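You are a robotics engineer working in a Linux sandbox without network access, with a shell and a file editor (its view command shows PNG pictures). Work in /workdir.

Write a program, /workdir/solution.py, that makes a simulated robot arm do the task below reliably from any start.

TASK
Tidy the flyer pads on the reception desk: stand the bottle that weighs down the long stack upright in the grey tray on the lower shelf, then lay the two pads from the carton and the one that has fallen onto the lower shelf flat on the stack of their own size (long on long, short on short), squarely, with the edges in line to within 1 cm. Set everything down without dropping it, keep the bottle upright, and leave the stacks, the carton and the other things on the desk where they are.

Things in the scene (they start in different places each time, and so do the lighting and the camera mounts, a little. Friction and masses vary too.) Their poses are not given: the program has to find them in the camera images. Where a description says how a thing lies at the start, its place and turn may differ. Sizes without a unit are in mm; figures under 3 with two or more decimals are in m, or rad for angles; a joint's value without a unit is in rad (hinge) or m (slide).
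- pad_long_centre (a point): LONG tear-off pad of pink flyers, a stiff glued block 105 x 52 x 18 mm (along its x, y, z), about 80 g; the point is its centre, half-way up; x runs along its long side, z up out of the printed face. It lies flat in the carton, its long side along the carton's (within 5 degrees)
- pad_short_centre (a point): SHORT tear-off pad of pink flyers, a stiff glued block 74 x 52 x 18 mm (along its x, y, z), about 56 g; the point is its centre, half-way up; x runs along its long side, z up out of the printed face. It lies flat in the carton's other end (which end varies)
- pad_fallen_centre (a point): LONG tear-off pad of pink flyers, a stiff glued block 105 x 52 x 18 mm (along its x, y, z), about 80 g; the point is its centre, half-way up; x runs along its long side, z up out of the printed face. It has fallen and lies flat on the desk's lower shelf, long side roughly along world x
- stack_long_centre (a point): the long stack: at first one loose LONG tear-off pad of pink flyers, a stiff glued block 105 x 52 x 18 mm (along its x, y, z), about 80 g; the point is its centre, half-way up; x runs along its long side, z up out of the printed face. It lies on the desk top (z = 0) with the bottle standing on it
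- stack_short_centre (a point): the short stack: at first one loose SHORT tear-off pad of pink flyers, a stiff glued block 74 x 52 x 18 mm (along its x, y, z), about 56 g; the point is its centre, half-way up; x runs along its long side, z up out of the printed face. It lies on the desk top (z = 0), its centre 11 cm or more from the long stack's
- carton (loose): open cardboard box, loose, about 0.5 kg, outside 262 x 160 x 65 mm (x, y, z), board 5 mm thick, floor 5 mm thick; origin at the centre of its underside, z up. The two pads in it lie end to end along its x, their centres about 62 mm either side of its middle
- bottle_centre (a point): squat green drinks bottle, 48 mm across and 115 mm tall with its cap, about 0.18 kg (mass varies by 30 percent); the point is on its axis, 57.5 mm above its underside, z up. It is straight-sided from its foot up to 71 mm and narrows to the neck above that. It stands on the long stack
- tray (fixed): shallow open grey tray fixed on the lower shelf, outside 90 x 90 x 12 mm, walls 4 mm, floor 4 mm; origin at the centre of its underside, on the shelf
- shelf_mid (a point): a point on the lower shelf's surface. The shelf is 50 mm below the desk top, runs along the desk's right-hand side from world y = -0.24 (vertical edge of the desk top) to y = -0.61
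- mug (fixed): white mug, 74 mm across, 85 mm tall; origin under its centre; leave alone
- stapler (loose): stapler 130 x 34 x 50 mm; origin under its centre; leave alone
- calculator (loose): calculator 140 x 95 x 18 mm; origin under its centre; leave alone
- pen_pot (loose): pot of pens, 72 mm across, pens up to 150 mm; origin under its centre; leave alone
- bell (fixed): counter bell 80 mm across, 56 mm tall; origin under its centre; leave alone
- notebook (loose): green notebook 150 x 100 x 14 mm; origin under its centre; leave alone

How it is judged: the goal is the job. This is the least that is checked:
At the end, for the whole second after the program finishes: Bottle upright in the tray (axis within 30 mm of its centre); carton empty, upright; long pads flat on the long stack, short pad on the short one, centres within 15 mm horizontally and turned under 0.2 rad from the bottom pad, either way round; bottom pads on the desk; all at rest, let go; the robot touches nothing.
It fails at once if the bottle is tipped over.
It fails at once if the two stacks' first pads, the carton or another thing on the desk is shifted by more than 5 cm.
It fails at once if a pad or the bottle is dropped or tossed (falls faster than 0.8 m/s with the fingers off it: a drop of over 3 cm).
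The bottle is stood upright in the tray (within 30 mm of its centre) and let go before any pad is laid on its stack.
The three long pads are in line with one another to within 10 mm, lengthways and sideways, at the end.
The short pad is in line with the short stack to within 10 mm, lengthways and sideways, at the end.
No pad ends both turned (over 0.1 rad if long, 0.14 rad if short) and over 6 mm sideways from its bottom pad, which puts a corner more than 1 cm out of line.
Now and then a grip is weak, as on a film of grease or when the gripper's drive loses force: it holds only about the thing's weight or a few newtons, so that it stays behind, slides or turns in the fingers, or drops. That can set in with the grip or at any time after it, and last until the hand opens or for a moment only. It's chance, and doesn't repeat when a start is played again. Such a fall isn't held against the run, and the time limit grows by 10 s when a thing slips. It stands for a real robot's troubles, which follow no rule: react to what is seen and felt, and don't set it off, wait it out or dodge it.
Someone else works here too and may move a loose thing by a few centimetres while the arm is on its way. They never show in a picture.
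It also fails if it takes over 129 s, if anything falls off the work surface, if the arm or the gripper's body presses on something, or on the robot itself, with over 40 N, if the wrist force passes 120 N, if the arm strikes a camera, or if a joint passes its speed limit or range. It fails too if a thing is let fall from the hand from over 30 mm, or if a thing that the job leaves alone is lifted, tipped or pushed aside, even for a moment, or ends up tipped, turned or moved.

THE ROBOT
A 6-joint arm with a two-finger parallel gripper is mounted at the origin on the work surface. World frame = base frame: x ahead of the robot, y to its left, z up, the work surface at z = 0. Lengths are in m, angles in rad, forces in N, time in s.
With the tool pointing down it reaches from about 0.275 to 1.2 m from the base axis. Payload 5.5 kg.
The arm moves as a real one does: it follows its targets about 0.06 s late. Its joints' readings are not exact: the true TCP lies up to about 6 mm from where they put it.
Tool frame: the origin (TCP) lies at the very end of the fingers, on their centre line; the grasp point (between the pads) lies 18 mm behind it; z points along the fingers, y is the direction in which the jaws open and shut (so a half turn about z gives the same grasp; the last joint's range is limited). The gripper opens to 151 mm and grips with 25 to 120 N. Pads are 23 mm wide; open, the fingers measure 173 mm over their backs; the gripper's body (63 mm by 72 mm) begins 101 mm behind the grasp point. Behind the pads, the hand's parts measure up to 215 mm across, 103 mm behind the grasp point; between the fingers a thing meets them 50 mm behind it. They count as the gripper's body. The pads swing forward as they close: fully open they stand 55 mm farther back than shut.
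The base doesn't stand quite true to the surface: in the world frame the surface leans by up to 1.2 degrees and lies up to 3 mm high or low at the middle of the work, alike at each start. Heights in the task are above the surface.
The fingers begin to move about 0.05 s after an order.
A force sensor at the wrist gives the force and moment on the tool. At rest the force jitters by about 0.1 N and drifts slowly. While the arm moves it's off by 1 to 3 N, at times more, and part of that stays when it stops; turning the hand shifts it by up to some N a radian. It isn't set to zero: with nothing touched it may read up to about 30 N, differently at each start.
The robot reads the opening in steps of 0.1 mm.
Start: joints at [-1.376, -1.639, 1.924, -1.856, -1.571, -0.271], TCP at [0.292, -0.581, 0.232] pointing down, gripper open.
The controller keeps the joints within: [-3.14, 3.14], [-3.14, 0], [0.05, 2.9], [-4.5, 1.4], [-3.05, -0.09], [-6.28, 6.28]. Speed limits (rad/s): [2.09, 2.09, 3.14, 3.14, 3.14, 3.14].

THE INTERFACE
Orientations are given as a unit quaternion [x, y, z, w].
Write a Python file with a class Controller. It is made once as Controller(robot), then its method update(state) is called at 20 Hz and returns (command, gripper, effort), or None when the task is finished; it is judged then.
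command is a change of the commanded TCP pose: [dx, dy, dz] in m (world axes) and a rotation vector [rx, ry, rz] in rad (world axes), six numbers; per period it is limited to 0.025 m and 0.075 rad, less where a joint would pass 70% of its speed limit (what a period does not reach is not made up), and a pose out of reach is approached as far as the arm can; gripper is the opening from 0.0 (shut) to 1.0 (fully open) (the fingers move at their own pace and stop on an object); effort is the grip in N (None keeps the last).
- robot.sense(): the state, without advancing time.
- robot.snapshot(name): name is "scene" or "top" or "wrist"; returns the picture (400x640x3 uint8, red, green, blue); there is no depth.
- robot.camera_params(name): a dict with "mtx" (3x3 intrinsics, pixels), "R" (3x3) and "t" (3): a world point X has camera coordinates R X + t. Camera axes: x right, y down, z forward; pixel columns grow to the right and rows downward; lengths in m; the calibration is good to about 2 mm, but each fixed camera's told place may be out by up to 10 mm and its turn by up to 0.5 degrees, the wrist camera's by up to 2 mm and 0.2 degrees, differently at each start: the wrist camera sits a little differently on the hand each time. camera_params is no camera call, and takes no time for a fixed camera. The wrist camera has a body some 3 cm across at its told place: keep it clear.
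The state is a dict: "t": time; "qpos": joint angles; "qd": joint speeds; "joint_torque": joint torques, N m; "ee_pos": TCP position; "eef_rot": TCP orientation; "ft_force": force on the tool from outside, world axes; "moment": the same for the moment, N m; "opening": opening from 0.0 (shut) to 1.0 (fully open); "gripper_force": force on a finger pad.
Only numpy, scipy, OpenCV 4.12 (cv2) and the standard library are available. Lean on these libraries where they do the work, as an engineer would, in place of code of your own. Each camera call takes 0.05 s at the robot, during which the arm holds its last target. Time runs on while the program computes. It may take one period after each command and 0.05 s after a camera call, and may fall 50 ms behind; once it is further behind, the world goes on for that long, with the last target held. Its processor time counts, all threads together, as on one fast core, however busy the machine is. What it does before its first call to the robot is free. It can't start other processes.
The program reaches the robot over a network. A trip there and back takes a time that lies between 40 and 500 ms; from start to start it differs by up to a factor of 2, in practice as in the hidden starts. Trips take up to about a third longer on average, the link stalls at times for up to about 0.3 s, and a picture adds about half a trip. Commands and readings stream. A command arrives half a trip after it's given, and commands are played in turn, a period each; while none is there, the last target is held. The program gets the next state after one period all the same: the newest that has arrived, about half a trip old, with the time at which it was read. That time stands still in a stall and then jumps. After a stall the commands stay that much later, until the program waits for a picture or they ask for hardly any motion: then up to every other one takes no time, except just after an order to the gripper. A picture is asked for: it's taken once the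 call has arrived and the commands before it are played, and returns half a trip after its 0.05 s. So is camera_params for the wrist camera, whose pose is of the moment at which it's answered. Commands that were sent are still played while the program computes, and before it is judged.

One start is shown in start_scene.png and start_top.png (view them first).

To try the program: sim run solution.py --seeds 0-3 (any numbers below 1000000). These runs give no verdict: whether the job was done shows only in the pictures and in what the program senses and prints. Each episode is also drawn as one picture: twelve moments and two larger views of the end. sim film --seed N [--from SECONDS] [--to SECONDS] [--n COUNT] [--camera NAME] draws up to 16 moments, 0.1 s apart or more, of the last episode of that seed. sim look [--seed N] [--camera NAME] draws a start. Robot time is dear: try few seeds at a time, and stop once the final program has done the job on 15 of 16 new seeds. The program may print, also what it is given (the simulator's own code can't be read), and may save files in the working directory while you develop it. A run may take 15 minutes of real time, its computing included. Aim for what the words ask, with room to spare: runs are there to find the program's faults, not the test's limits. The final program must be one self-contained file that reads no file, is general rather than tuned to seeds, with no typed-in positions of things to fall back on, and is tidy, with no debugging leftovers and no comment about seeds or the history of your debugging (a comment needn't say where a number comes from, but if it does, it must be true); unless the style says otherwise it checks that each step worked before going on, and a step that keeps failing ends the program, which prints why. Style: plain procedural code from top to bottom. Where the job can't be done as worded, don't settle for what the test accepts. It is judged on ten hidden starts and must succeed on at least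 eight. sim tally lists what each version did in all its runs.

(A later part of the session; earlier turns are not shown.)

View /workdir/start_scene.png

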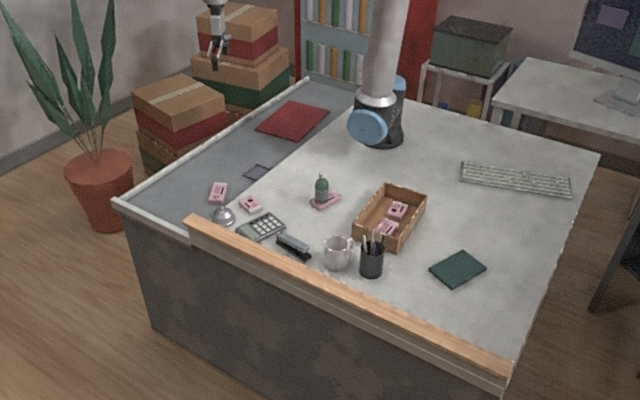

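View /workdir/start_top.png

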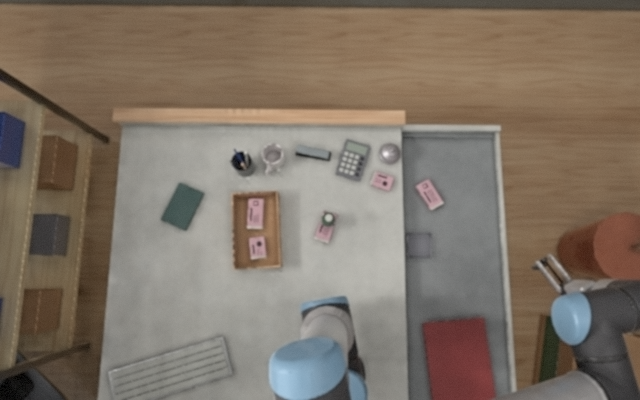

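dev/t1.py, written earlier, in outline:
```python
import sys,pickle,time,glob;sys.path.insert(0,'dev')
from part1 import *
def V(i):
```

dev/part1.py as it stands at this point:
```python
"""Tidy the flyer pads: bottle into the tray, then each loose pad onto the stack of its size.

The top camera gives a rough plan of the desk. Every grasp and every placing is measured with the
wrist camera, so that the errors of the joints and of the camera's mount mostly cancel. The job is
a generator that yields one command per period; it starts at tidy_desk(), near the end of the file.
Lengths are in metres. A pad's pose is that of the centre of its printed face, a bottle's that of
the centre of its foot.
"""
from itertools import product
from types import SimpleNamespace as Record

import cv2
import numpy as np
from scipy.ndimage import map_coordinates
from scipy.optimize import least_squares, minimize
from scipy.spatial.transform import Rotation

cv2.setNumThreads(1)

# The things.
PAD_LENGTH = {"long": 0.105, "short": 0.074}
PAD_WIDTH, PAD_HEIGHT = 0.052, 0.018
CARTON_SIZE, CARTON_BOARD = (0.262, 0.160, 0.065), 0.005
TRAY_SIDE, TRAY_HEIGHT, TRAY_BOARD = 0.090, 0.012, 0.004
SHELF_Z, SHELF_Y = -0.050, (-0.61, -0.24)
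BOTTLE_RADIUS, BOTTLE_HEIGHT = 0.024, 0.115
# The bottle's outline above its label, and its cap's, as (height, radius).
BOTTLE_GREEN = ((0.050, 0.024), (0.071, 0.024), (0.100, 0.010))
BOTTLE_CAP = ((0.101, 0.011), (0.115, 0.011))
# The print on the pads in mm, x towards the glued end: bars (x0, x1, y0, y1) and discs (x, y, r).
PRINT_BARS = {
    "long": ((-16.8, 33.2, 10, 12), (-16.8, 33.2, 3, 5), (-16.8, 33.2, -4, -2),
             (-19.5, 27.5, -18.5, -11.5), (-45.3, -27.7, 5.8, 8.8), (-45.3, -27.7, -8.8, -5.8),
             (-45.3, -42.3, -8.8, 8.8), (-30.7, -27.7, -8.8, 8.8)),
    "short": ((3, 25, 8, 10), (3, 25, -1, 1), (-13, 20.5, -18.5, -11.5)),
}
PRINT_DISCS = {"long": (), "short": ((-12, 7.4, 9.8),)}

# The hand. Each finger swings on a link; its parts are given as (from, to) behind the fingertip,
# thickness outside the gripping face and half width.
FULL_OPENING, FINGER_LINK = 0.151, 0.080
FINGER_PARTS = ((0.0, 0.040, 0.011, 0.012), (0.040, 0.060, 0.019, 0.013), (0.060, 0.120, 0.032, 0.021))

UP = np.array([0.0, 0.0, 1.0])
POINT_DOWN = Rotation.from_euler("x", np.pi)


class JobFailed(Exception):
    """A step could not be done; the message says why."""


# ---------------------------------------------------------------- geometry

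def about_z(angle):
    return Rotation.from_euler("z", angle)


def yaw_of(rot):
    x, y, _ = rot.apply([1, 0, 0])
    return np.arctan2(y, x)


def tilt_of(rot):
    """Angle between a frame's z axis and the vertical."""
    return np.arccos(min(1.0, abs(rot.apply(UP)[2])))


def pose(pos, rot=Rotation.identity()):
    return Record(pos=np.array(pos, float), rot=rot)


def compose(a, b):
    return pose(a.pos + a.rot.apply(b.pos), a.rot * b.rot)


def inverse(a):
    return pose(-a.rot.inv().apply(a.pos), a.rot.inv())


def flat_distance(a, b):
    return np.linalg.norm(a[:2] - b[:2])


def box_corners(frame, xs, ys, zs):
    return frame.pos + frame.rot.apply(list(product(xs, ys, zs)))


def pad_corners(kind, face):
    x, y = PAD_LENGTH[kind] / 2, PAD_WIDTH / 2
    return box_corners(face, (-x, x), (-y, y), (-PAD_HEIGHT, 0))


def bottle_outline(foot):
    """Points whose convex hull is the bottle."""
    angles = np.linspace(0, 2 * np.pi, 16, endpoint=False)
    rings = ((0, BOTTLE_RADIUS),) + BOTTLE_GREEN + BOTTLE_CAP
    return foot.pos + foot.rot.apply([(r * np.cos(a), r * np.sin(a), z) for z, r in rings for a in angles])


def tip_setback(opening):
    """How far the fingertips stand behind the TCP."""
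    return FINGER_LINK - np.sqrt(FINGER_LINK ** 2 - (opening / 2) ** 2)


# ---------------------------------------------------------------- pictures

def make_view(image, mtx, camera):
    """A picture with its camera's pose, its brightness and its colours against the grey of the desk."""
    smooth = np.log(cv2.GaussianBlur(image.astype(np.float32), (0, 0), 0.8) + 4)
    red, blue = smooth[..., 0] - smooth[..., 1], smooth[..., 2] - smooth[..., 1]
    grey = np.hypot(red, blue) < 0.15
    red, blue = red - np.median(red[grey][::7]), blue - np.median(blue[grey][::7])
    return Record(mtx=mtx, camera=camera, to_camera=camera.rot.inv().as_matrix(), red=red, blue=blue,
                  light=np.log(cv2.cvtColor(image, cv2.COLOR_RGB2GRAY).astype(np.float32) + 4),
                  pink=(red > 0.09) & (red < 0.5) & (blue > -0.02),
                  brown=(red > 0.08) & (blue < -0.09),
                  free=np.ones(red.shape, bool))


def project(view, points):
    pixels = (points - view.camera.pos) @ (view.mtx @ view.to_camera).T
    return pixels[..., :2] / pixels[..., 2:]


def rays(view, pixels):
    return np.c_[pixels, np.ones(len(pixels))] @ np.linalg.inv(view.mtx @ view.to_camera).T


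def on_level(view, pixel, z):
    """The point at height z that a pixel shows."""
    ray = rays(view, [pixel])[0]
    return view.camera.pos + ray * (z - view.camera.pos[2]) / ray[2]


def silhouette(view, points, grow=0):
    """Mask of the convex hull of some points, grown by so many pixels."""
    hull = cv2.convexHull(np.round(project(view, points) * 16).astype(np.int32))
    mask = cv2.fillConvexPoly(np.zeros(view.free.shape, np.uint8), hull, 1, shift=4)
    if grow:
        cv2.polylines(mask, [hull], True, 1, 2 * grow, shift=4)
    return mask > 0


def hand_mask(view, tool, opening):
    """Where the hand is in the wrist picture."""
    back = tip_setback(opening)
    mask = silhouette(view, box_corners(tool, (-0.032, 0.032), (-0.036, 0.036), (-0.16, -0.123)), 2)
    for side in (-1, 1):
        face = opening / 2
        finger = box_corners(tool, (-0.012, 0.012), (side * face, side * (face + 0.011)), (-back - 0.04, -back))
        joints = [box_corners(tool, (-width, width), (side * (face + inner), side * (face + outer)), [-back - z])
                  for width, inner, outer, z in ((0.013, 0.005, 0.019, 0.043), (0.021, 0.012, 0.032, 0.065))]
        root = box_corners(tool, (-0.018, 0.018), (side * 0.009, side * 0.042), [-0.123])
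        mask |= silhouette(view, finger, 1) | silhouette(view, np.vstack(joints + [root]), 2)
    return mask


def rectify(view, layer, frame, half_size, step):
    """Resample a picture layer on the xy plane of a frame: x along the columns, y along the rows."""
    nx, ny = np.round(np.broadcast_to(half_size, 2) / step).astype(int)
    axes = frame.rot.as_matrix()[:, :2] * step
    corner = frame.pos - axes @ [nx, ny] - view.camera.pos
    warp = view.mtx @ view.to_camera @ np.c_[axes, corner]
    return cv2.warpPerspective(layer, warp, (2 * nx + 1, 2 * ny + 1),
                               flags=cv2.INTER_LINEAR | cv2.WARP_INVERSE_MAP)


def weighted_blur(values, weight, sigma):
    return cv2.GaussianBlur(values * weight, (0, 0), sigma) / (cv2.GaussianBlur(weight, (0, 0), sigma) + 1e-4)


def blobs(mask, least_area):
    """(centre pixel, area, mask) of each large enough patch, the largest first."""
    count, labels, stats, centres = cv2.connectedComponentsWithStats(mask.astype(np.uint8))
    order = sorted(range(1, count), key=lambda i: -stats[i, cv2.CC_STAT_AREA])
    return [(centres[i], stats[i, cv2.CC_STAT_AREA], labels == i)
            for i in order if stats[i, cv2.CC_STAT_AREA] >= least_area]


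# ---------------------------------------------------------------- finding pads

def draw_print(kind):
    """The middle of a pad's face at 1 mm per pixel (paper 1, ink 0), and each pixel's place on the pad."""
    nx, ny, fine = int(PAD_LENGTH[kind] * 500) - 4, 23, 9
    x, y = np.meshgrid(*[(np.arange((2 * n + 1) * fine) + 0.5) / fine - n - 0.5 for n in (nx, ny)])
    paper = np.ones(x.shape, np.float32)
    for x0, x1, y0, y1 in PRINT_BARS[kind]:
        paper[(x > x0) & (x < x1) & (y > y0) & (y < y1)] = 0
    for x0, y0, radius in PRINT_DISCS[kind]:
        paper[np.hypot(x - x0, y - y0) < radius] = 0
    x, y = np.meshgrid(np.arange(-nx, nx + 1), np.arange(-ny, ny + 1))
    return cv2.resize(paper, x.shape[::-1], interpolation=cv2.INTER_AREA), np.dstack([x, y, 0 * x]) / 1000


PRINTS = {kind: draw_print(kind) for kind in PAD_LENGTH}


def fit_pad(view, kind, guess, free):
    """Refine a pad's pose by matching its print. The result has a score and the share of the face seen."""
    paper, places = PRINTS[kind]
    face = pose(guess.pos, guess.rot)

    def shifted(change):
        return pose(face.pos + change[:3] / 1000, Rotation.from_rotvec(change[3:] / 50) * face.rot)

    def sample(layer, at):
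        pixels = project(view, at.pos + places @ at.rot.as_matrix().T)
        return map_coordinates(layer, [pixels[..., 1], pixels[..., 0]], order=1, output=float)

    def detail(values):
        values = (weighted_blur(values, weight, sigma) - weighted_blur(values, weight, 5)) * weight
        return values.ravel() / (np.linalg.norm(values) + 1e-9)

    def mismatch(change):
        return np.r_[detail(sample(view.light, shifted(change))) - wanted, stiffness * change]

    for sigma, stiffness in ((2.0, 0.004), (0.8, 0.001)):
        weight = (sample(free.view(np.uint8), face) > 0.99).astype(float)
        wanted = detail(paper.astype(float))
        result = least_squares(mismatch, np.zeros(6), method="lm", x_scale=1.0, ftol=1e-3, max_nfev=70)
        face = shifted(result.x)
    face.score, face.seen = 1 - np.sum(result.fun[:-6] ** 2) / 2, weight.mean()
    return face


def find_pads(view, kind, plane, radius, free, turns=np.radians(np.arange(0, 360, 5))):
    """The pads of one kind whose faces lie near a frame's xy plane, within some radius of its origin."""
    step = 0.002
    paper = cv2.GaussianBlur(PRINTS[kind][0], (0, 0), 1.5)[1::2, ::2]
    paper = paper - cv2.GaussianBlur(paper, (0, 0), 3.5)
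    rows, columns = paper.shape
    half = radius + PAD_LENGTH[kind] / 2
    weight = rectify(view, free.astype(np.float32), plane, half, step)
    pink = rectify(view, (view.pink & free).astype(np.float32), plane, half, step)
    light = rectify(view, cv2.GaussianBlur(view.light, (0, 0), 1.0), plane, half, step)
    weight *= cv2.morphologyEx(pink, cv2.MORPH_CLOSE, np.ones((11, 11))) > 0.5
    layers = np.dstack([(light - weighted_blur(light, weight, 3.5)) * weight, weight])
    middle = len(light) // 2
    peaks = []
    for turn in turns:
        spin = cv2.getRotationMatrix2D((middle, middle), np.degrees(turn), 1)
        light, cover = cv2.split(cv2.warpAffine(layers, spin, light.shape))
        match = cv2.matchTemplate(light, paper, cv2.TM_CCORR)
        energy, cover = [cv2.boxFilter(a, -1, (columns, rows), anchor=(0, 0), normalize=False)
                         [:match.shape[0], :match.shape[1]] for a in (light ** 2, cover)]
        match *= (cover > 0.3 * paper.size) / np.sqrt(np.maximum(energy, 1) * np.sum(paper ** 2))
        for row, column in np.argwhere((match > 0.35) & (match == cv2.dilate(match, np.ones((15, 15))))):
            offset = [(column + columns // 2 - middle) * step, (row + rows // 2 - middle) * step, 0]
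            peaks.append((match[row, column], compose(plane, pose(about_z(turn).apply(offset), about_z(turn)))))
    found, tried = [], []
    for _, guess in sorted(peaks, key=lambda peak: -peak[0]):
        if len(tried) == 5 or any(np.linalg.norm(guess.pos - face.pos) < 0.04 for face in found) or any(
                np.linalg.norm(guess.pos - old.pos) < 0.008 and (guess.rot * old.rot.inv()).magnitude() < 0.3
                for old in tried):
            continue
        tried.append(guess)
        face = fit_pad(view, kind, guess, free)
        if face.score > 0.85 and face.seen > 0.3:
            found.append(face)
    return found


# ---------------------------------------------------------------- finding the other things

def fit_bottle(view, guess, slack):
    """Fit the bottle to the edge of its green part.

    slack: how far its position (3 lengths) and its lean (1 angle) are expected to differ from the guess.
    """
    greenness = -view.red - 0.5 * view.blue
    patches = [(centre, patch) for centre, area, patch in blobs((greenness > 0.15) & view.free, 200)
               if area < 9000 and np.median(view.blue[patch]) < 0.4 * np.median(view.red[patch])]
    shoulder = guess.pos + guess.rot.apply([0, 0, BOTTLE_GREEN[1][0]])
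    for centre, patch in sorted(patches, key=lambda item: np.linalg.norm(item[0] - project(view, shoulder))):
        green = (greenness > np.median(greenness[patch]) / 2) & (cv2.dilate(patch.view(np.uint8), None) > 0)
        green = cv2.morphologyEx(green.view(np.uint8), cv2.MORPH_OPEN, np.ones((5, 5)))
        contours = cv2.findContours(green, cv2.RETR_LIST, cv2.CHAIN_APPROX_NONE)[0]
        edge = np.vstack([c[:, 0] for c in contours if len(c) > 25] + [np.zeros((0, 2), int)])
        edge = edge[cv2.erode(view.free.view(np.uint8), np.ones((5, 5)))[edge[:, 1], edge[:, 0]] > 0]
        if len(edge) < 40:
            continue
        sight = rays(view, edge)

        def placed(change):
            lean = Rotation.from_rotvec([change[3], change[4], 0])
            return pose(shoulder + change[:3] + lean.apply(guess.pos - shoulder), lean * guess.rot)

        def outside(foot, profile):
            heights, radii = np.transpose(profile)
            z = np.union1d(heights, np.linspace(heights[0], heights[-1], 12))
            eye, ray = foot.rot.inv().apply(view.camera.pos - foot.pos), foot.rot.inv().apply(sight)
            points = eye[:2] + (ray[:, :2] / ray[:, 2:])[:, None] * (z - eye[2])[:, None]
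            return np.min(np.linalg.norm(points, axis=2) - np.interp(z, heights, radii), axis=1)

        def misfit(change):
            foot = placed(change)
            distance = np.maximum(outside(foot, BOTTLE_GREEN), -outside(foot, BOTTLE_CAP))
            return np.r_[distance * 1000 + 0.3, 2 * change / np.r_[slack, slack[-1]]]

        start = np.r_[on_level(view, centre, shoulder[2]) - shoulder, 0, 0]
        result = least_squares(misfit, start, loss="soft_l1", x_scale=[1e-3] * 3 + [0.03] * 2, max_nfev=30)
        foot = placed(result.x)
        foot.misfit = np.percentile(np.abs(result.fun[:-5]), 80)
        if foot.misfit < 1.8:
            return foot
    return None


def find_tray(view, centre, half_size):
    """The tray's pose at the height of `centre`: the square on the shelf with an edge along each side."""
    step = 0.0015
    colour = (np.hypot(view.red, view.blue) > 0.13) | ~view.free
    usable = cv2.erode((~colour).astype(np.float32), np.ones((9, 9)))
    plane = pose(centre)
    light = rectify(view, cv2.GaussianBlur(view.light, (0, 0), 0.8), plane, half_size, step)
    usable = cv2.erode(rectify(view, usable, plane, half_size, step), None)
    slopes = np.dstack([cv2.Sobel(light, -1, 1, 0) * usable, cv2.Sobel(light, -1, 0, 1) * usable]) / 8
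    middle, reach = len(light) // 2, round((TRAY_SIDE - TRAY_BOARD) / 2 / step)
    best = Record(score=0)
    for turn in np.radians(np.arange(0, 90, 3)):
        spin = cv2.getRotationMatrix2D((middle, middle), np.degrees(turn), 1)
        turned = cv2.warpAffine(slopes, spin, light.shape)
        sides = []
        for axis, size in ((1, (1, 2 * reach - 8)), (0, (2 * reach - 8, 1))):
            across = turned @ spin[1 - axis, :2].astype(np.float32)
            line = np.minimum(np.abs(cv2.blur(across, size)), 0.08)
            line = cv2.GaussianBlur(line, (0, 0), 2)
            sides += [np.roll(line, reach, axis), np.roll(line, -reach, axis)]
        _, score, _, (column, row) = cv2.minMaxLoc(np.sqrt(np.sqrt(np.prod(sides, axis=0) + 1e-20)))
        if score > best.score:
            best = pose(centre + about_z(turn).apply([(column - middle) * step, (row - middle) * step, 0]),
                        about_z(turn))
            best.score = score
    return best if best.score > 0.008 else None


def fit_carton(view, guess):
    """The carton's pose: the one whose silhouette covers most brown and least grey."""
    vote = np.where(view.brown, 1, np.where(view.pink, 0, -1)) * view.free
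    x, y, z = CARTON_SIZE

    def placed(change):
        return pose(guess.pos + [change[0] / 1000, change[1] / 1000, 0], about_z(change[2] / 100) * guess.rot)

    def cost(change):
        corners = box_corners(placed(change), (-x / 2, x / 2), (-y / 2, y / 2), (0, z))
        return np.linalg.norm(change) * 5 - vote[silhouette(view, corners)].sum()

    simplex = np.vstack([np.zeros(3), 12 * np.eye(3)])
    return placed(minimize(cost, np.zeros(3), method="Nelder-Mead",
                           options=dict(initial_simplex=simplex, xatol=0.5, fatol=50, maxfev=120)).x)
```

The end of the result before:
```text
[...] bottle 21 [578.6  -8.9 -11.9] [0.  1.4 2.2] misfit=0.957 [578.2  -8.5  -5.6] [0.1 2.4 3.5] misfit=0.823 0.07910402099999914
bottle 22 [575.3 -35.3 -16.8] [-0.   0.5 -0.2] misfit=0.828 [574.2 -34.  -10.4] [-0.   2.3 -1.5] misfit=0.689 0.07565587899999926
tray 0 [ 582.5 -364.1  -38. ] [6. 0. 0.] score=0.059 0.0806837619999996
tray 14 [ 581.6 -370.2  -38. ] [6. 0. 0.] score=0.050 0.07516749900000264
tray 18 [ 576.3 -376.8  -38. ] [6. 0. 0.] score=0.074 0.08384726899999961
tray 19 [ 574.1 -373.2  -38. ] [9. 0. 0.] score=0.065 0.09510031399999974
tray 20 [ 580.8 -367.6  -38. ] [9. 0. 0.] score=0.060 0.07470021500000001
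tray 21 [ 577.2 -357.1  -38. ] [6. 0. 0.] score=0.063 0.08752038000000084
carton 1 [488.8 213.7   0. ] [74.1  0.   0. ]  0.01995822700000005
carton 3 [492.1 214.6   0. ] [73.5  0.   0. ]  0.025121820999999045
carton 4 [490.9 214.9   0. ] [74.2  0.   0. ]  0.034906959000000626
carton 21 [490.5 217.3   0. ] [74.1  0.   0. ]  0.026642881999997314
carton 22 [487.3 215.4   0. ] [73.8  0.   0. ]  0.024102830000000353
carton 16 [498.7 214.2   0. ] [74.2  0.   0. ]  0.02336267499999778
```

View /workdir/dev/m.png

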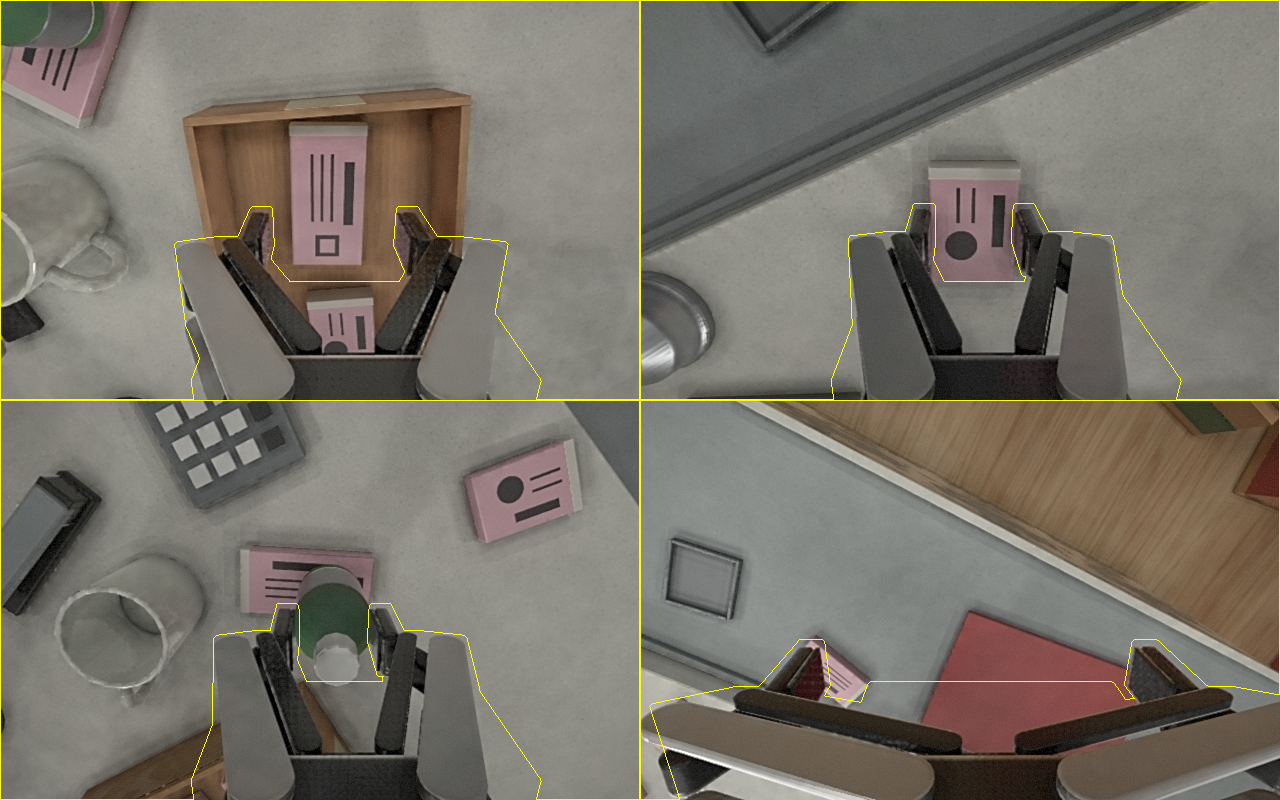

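```bash
cd /workdir; sed -i 's/(-0.032, 0.032), (-0.036, 0.036), (-0.16, -0.123)), 2)/(-0.018, 0.018), (-0.036, 0.036), (-0.16, -0.123)), 2)/' dev/part1.py
cat > dev/t2.py <<'E'
from t1 import *
import part1
def Vk(i,k1):
    n,im,p,st=L[i]
    im=cv2.undistort(im,p['mtx'],np.array([k1,0,0,0.]))
    v=make_view(im,p['mtx'],pose(-p['R'].T@p['t'],Rotation.from_matrix(p['R'].T)))
    v.tool=pose(st['ee_pos'],Rotation.from_quat(st['eef_rot']));v.im=im
    v.free=~hand_mask(v,v.tool,st['opening']*.151)
    return v
for kind,c,yaw,idx in(('short',[.530,-.171,.015],-2.0,(0,1,5,6,7,10,11,14,20,21,22)),('long',[.4755,.154,.023],-1.925,(1,3,4,21,22))):
  for k1 in(0,-.015,-.03,-.045):
    P=[];r=[];D=[]
    for i in idx:
        v=Vk(i,k1);f=fit_pad(v,kind,pose(c,about_z(yaw)),v.free);P.append(np.r_[f.pos*1000,f.rot.as_euler('ZYX',degrees=True)[1:]]);D.append(1000*(f.pos-v.camera.pos));r.append(np.linalg.norm(project(v,f.pos)-[317,203]))
    P=np.array(P);D=np.array(D)
    A=np.c_[np.tile(np.eye(3),(len(P),1)),D.ravel()];x=np.linalg.lstsq(A,P[:,:3].ravel(),rcond=None)[0]
    print(kind,k1,x[:3],'scale',round(x[3],4),'rms',np.std(A@x-P[:,:3].ravel()).round(2),'tilt',P[:,3:].mean(0),P[:,3:].std(0),P[:,2])
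  print(np.array(r))
# mean residual picture
o=[]
for kind,c,yaw,i in(('short',[.530,-.171,.015],-2.0,7),('long',[.4755,.154,.023],-1.925,4)):
    v=Vk(i,-.0);f=fit_pad(v,kind,pose(c,about_z(yaw)),v.free)
    a=rectify(v,v.im[...,::-1].copy(),f,np.array([.058,.03]),1/12000)
    T=lambda x,y:(int(round((x+58)*12)),int(round((y+30)*12)))
    for x0,x1,y0,y1 in PRINT_BARS[kind]+((-PAD_LENGTH[kind]*500,PAD_LENGTH[kind]*500,-26,26),):cv2.rectangle(a,T(x0,y0),T(x1,y1),(0,255,0))
    for x,y,r in PRINT_DISCS[kind]:cv2.circle(a,T(x,y),int(r*12),(0,255,0))
    o.append(a)
cv2.imwrite('dev/m.png',np.vstack(o))
E
cd /workdir; OMP_NUM_THREADS=1 OPENBLAS_NUM_THREADS=1 python3 dev/t2.py
```

View /workdir/dev/m.png

```text
short 0 [ 529.1 -171.5   17.2] scale 0.0128 rms 1.73 tilt [ 0.1 -0.5] [0.6 1. ] [15.1  9.7 12.6 14.5 14.6 11.3 13.7 15.7 14.  10.6 10.2]
short -0.015 [ 529.3 -171.3   17.2] scale 0.0076 rms 1.89 tilt [ 0.4 -0.2] [1.4 0.8] [16.9 11.2 12.7 14.5 14.5 13.4 16.3 18.1 15.9 11.1 17.3]
short -0.03 [ 529.2 -170.5   15.6] scale -0.0051 rms 3.45 tilt [ 0.7 -0.1] [2.2 1.1] [19.3 12.6 12.9 14.6 14.6 16.4 19.2 20.6 18.5 11.6 29.4]
short -0.045 [ 530.1 -171.3   18.5] scale 0.001 rms 2.89 tilt [ 1.5 -0.2] [4.5 2. ] [21.9 14.4 12.9 14.7 14.7 19.7 22.6 23.2 20.6 12.  23.8]
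[218.9 160.2  42.2  15.2  30.3 213.7 254.3 229.4 189.   79.6 308.9]
long 0 [475.7 154.4  25.9] scale 0.0088 rms 1.88 tilt [-0.6 -0.4] [0.5 1.2] [20.9 23.5 23.6 26.1 19.4]
long -0.015 [475.7 154.7  25.5] scale 0.0051 rms 2.44 tilt [-0.4 -0.4] [0.6 1.2] [22.3 23.5 23.6 29.4 19.4]
long -0.03 [475.7 154.9  25.4] scale 0.0028 rms 3.03 tilt [-0.1 -0.5] [1.  1.3] [23.  23.7 23.7 32.2 19.4]
long -0.045 [478.8 151.8  46.5] scale 0.1019 rms 9.39 tilt [-5.7 -5.9] [7.4 7.3] [ -6.7  23.8  23.7 -16.3  19.5]
[176.   40.   10.8 220.6  19.1]
```

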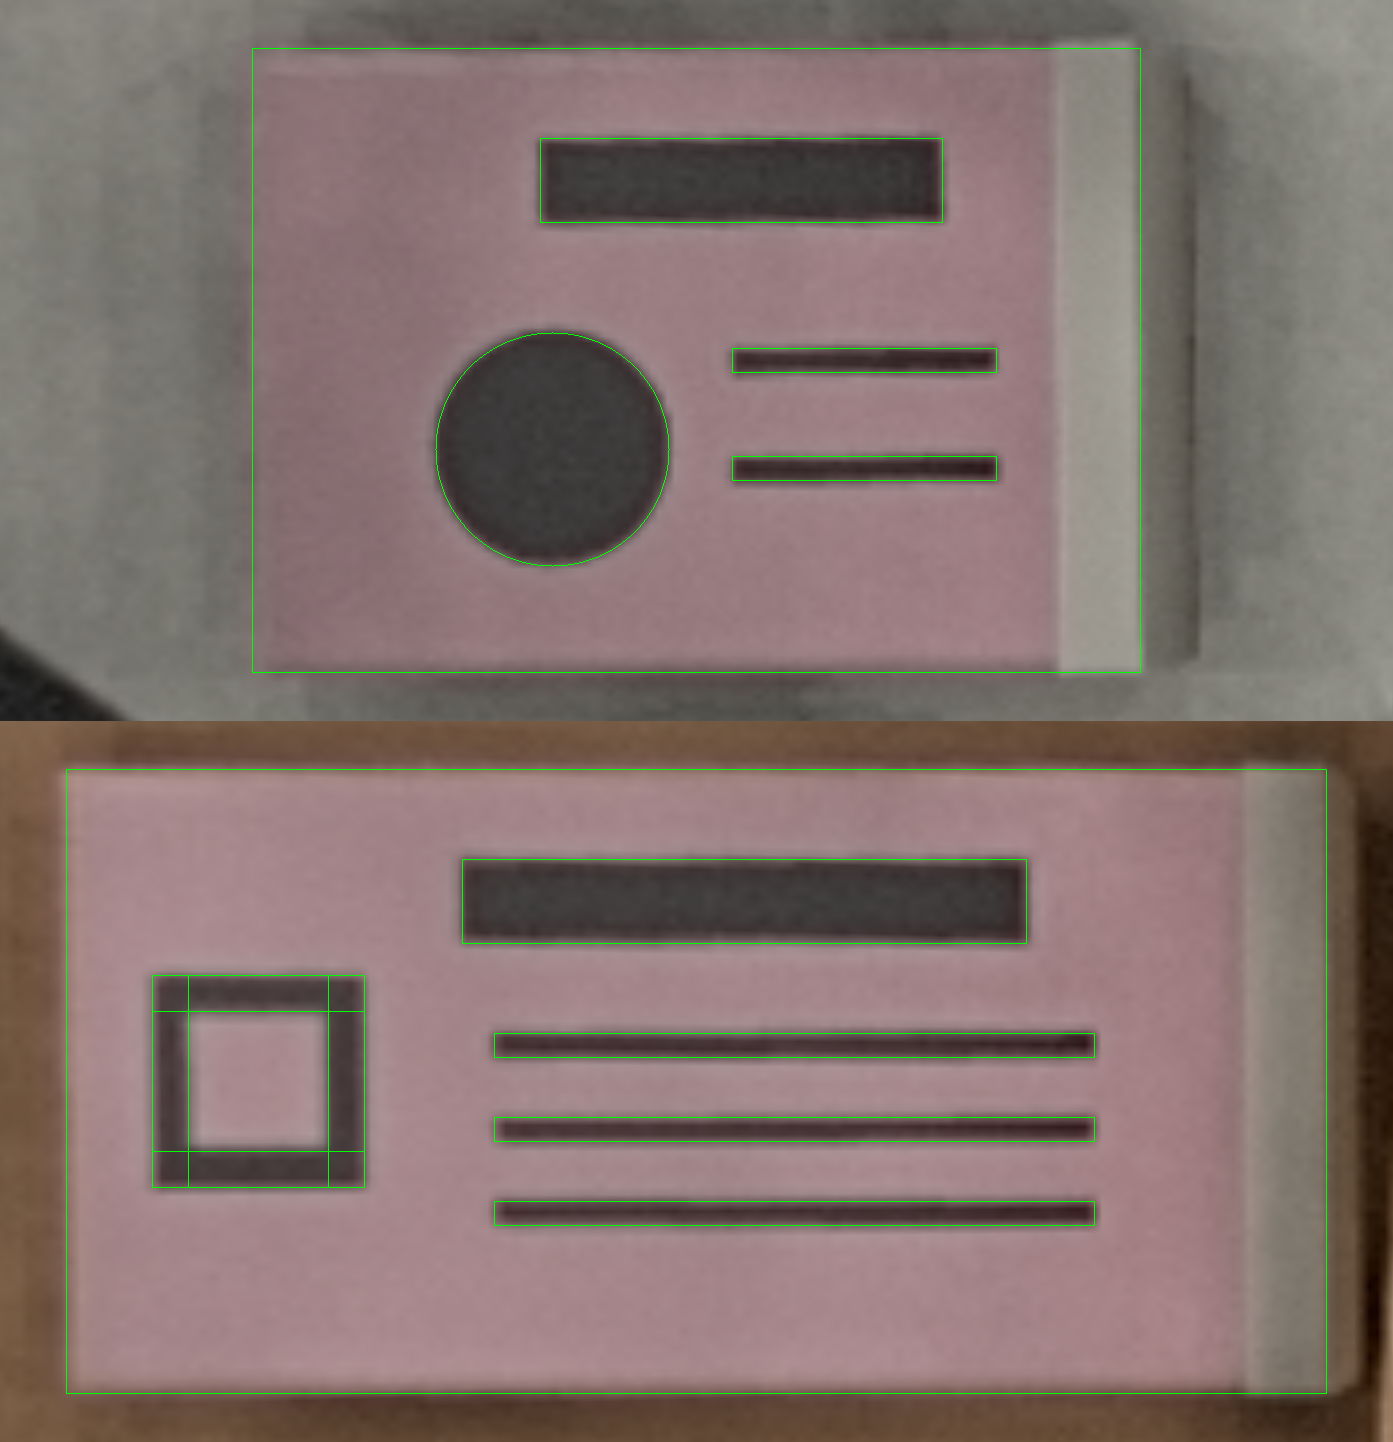

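```bash
cd /workdir; cat > dev/t3.py <<'E'
from t1 import *
import part1
data=[]
for i in(1,2,10,11,21,22,12,14):
    v=V(i)
    v.mtx=v.mtx.copy();v.mtx[0,0]=v.mtx[1,1]=384.2
    g=-v.red-.5*v.blue
    z=.0172 if i not in(12,14) else v.tool.pos[2]-(.0725-.0172)
    c0=np.array([.584,-.018,z+.07]) if i not in (12,14) else v.tool.pos+[0,0,.016]
    c,a,patch=min(blobs((g>.15)&v.free,200),key=lambda b:np.linalg.norm(b[0]-project(v,c0)))
    green=(g>np.median(g[patch])/2)&(cv2.dilate(patch.view(np.uint8),None)>0)
    green=cv2.morphologyEx(green.view(np.uint8),cv2.MORPH_OPEN,np.ones((5,5)))
    e=np.vstack([c[:,0] for c in cv2.findContours(green,cv2.RETR_LIST,cv2.CHAIN_APPROX_NONE)[0] if len(c)>25])
    e=e[cv2.erode(v.free.view(np.uint8),np.ones((5,5)))[e[:,1],e[:,0]]>0]
    data.append((v,e,z,c0,c));print(i,np.median(g[patch]),np.median(v.red[patch]),np.median(v.blue[patch]),a)
    if i in (1,2,10,11,21,22):
        fr=v.free&~silhouette(v,bottle_outline(pose([.584,-.018,.017])),4)
        print([show(f) for f in find_pads(v,'long',pose([.6,0,.018]),.04,fr)])
def outside(v,e,foot,profile):
    heights,radii=np.transpose(profile);z=np.union1d(heights,np.linspace(heights[0],heights[-1],12))
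    eye=v.camera.pos-foot;ray=rays(v,e)
    pts=eye[:2]+(ray[:,:2]/ray[:,2:])[:,None]*(z-eye[2])[:,None]
    return np.min(np.linalg.norm(pts,axis=2)-np.interp(z,heights,radii),axis=1)
def prof(x): return np.array([(x[0],x[1]),(x[5],x[2]),(100,10)])/1e3,np.array([(x[3],x[4]),(115,x[4])])/1e3
def res(x):
    G,C=prof(x);r=[]
    for k,(v,e,z,c0,c) in enumerate(data):
        f=np.r_[c0[:2]+x[6+2*k:8+2*k]/1e3,z]
        r.append(np.maximum(outside(v,e,f,G),-outside(v,e,f,C))*1e3+.3)
    return np.concatenate(r)
R=least_squares(res,np.r_[50,24,24,101,11,71,np.zeros(16)],loss='soft_l1');print(R.x[:6],R.x[6:].reshape(-1,2),R.fun.std())
o=[]
for k,(v,e,z,c0,c) in enumerate(data):
    a=cv2.resize(v.im[...,::-1],None,fx=4,fy=4,interpolation=cv2.INTER_CUBIC)
    for p in e:cv2.circle(a,tuple(map(int,p*4+2)),1,(0,0,255))
    G,C=prof(R.x)
    for zz,r in list(G[:2])+list(C):
        an=np.linspace(0,6.3,50);P=np.c_[c0[0]+R.x[6+2*k]/1e3+r*np.cos(an),c0[1]+R.x[7+2*k]/1e3+r*np.sin(an),0*an+z+zz]
        cv2.polylines(a,[np.int32(project(v,P)*4+2)],False,(0,255,255))
    o.append(cv2.getRectSubPix(a,(480,520),tuple(c*4)))
cv2.imwrite('dev/m.png',np.vstack([np.hstack(o[:4]),np.hstack(o[4:])]))
E
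OMP_NUM_THREADS=1 OPENBLAS_NUM_THREADS=1 python3 dev/t3.py
```

View /workdir/dev/m.png

```text
1 0.34009516 -0.25180697 -0.18799376 1824
['[596.9  -3.3   9.5] [ 38.  -17.7   8.7] score=0.983 seen=0.440']
2 0.2927637 -0.21916366 -0.14731932 1743
['[599.2  -4.4  16.4] [41.9  6.8  3.4] score=0.982 seen=0.331']
10 0.30893195 -0.23129058 -0.1554656 1874
['[598.1  -2.7  11.9] [44.2 13.1 12.5] score=0.986 seen=0.431']
11 0.32003582 -0.23985577 -0.16293359 3758
['[597.6  -3.5  13.8] [42.9  6.5  6.6] score=0.988 seen=0.418']
21 0.30650055 -0.22398782 -0.16370082 1484
['[599.8  -2.   15.4] [44.8 17.6 12.1] score=0.984 seen=0.421']
22 0.41012406 -0.30750751 -0.20445347 2183
['[595.3  -9.1   7.1] [42.8 -9.7 -2.7] score=0.983 seen=0.417']
12 0.35149318 -0.26114714 -0.18828428 3570
14 0.3689227 -0.25132358 -0.23635697 3597
[ 66.4  21.3  21.6 110.1  11.3  82.1] [[ 4.4  0.9]
 [ 2.4 -3.9]
 [ 4.5 -2. ]
 [ 5.5 -3.1]
 [ 3.9 -1.7]
 [ 1.   5.9]
 [ 4.9 -3.6]
 [ 5.7  1.2]] 0.437110923881449
```

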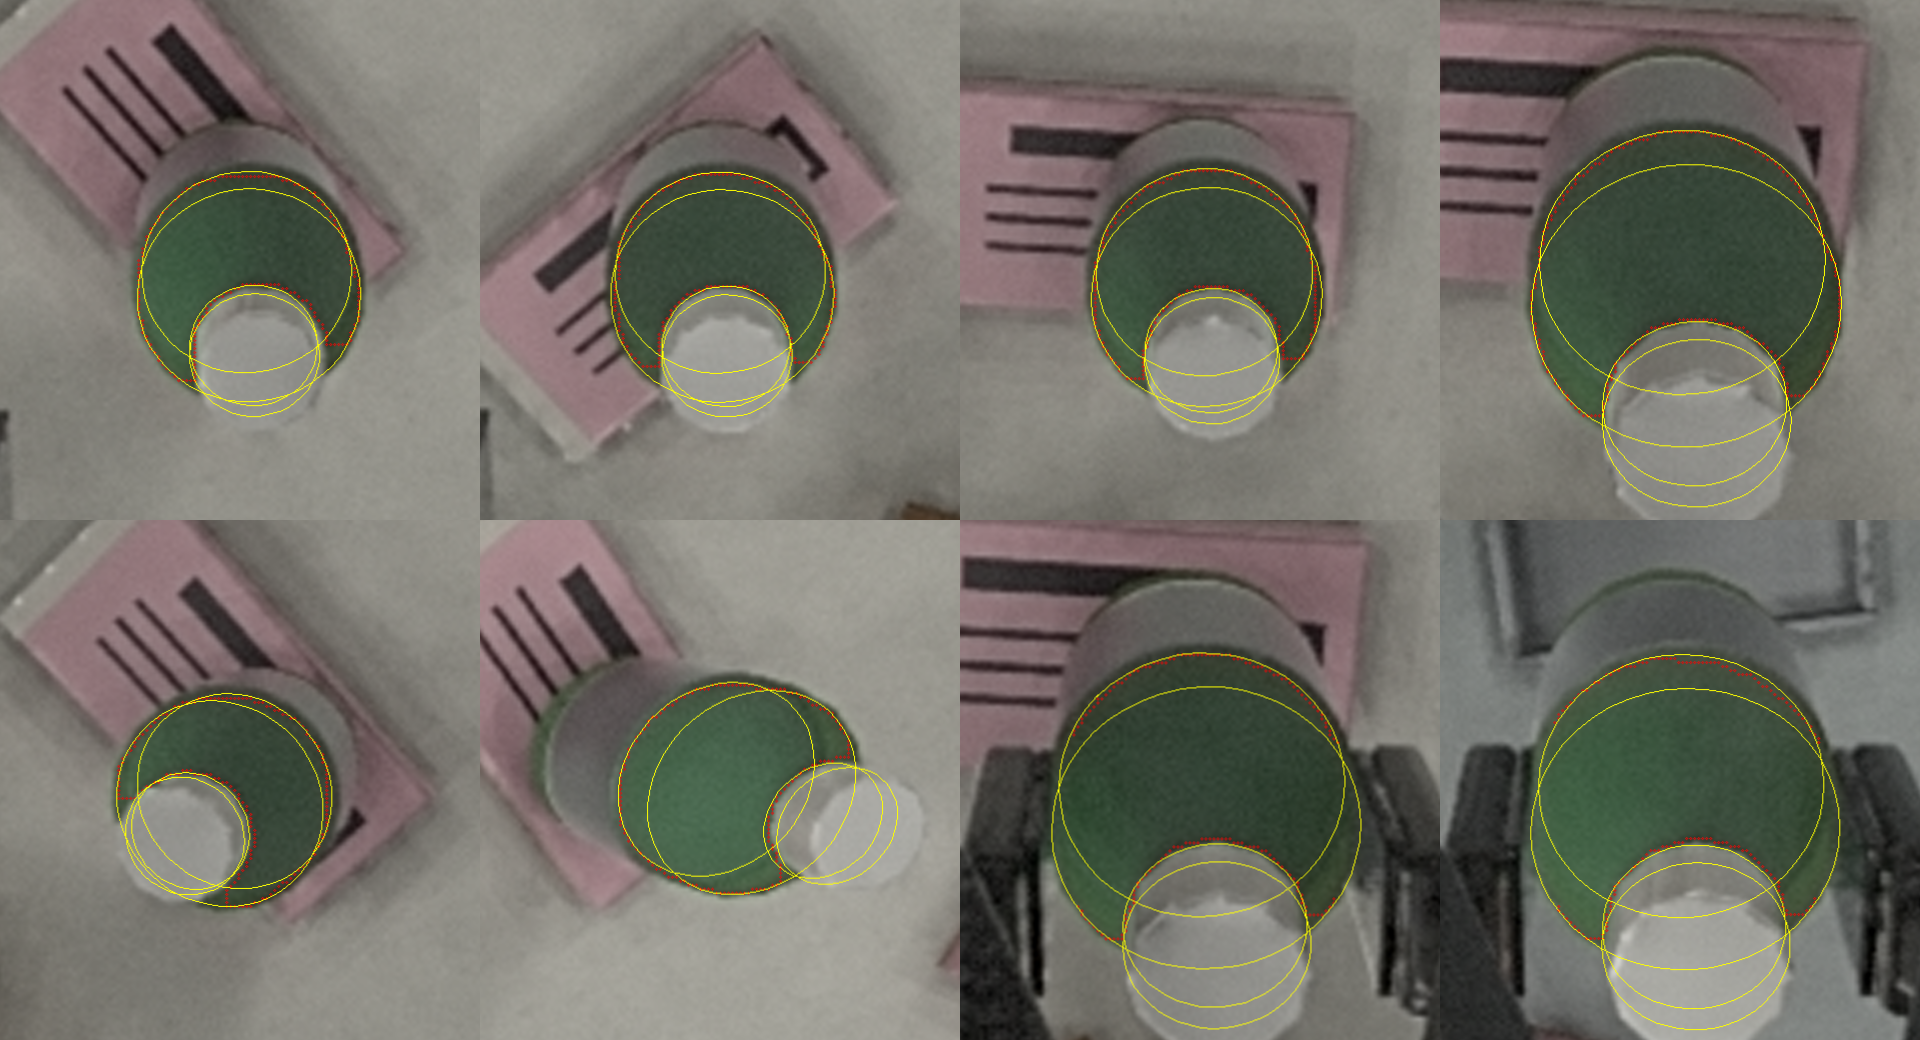

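```bash
cd /workdir; python3 - <<'E'
s=open('dev/t3.py').read()
s=s.replace("    green=(g>np","    g=g*np.exp(cv2.GaussianBlur(v.light,(0,0),.8))\n    green=(g>np").replace("cv2.dilate(patch.view(np.uint8),None)","cv2.dilate(patch.view(np.uint8),None,iterations=3)")
s=s.replace("if i in (1,2,10,11,21,22):","if 0:")
s=s.replace("(x[5],x[2])","(71,x[2])").replace("return np.concatenate(r)","return np.concatenate(r+[x[6:]*.5,[x[5]-71]])")
open('dev/t3.py','w').write(s)
E
OMP_NUM_THREADS=1 OPENBLAS_NUM_THREADS=1 python3 dev/t3.py
```

View /workdir/dev/m.png

```text
1 23.706347 -0.25180697 -0.18799376 1824
2 20.91324 -0.21916366 -0.14731932 1743
10 20.95615 -0.23129058 -0.1554656 1874
11 21.809494 -0.23985577 -0.16293359 3758
21 21.240967 -0.22398782 -0.16370082 1484
22 36.996372 -0.30750751 -0.20445347 2183
12 22.351414 -0.26114714 -0.18828428 3570
14 27.178022 -0.25132358 -0.23635697 3597
[53.5 22.3 22.7 98.5 11.4 71. ] [[ 0.4  0.7]
 [ 1.9  0.2]
 [ 1.4  0.7]
 [ 1.4  0.4]
 [ 1.6  1.1]
 [-1.6 -0.4]
 [ 0.8 -0.1]
 [ 0.6  0.7]] 0.5709968807913719
```

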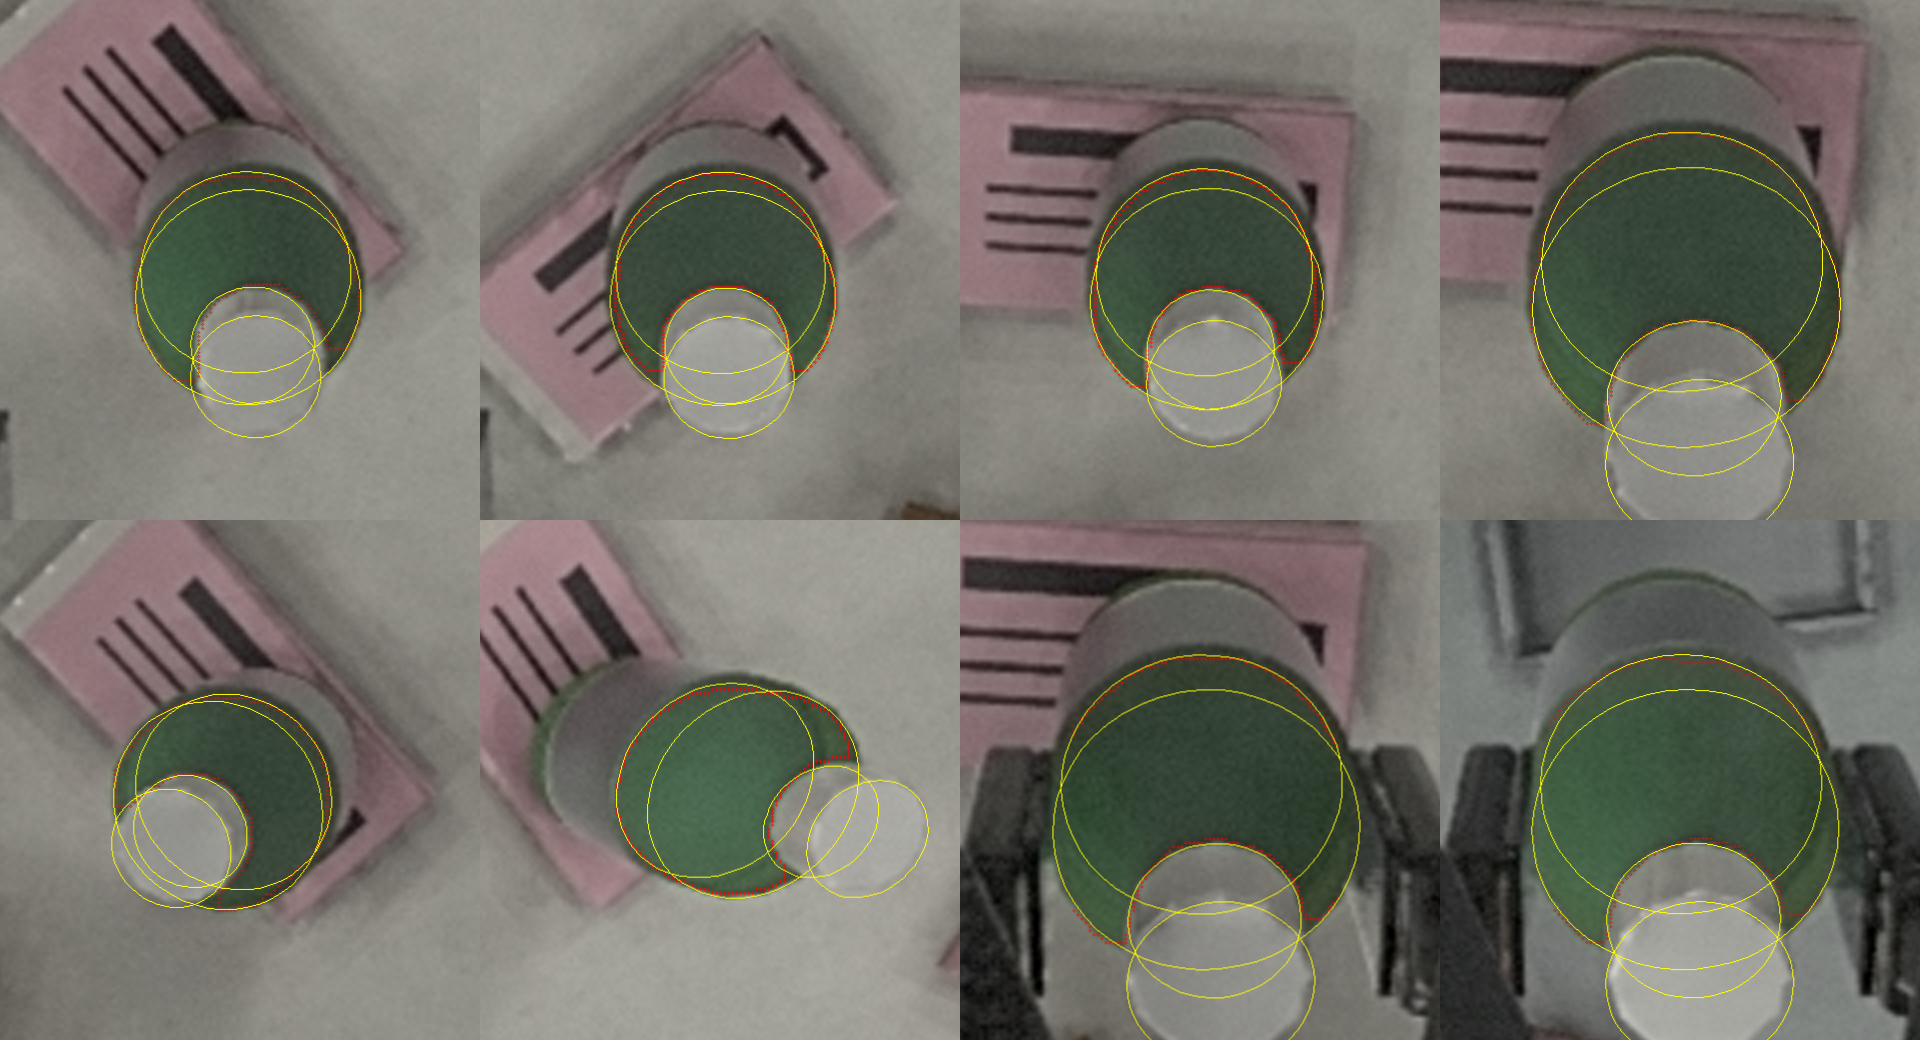

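```bash
cd /workdir; python3 - <<'E'
s=open('dev/t3.py').read()
s=s.replace("    green=(g>np.median(g[patch])/2)&","    Rr=cv2.GaussianBlur(v.im[...,0].astype(np.float32),(0,0),.6)\n    green=((Rr<1.3*np.median(Rr[patch]))|(cv2.erode(patch.view(np.uint8),None,iterations=2)>0))&")
s=s.replace("x[6:]*.5","x[6:]*.3")
open('dev/t3.py','w').write(s)
E
OMP_NUM_THREADS=1 OPENBLAS_NUM_THREADS=1 python3 dev/t3.py | tail -9
```

View /workdir/dev/m.png

```text
14 27.178022 -0.25132358 -0.23635697 3597
[ 53.6  23.4  22.6 101.8  12.1  71. ] [[ 0.9  0.1]
 [ 2.1 -0.4]
 [ 1.6  0.1]
 [ 1.7 -0.1]
 [ 1.9  0.5]
 [-0.8  0.1]
 [ 1.3 -0.5]
 [ 1.   0.5]] 0.48247721423396495
```

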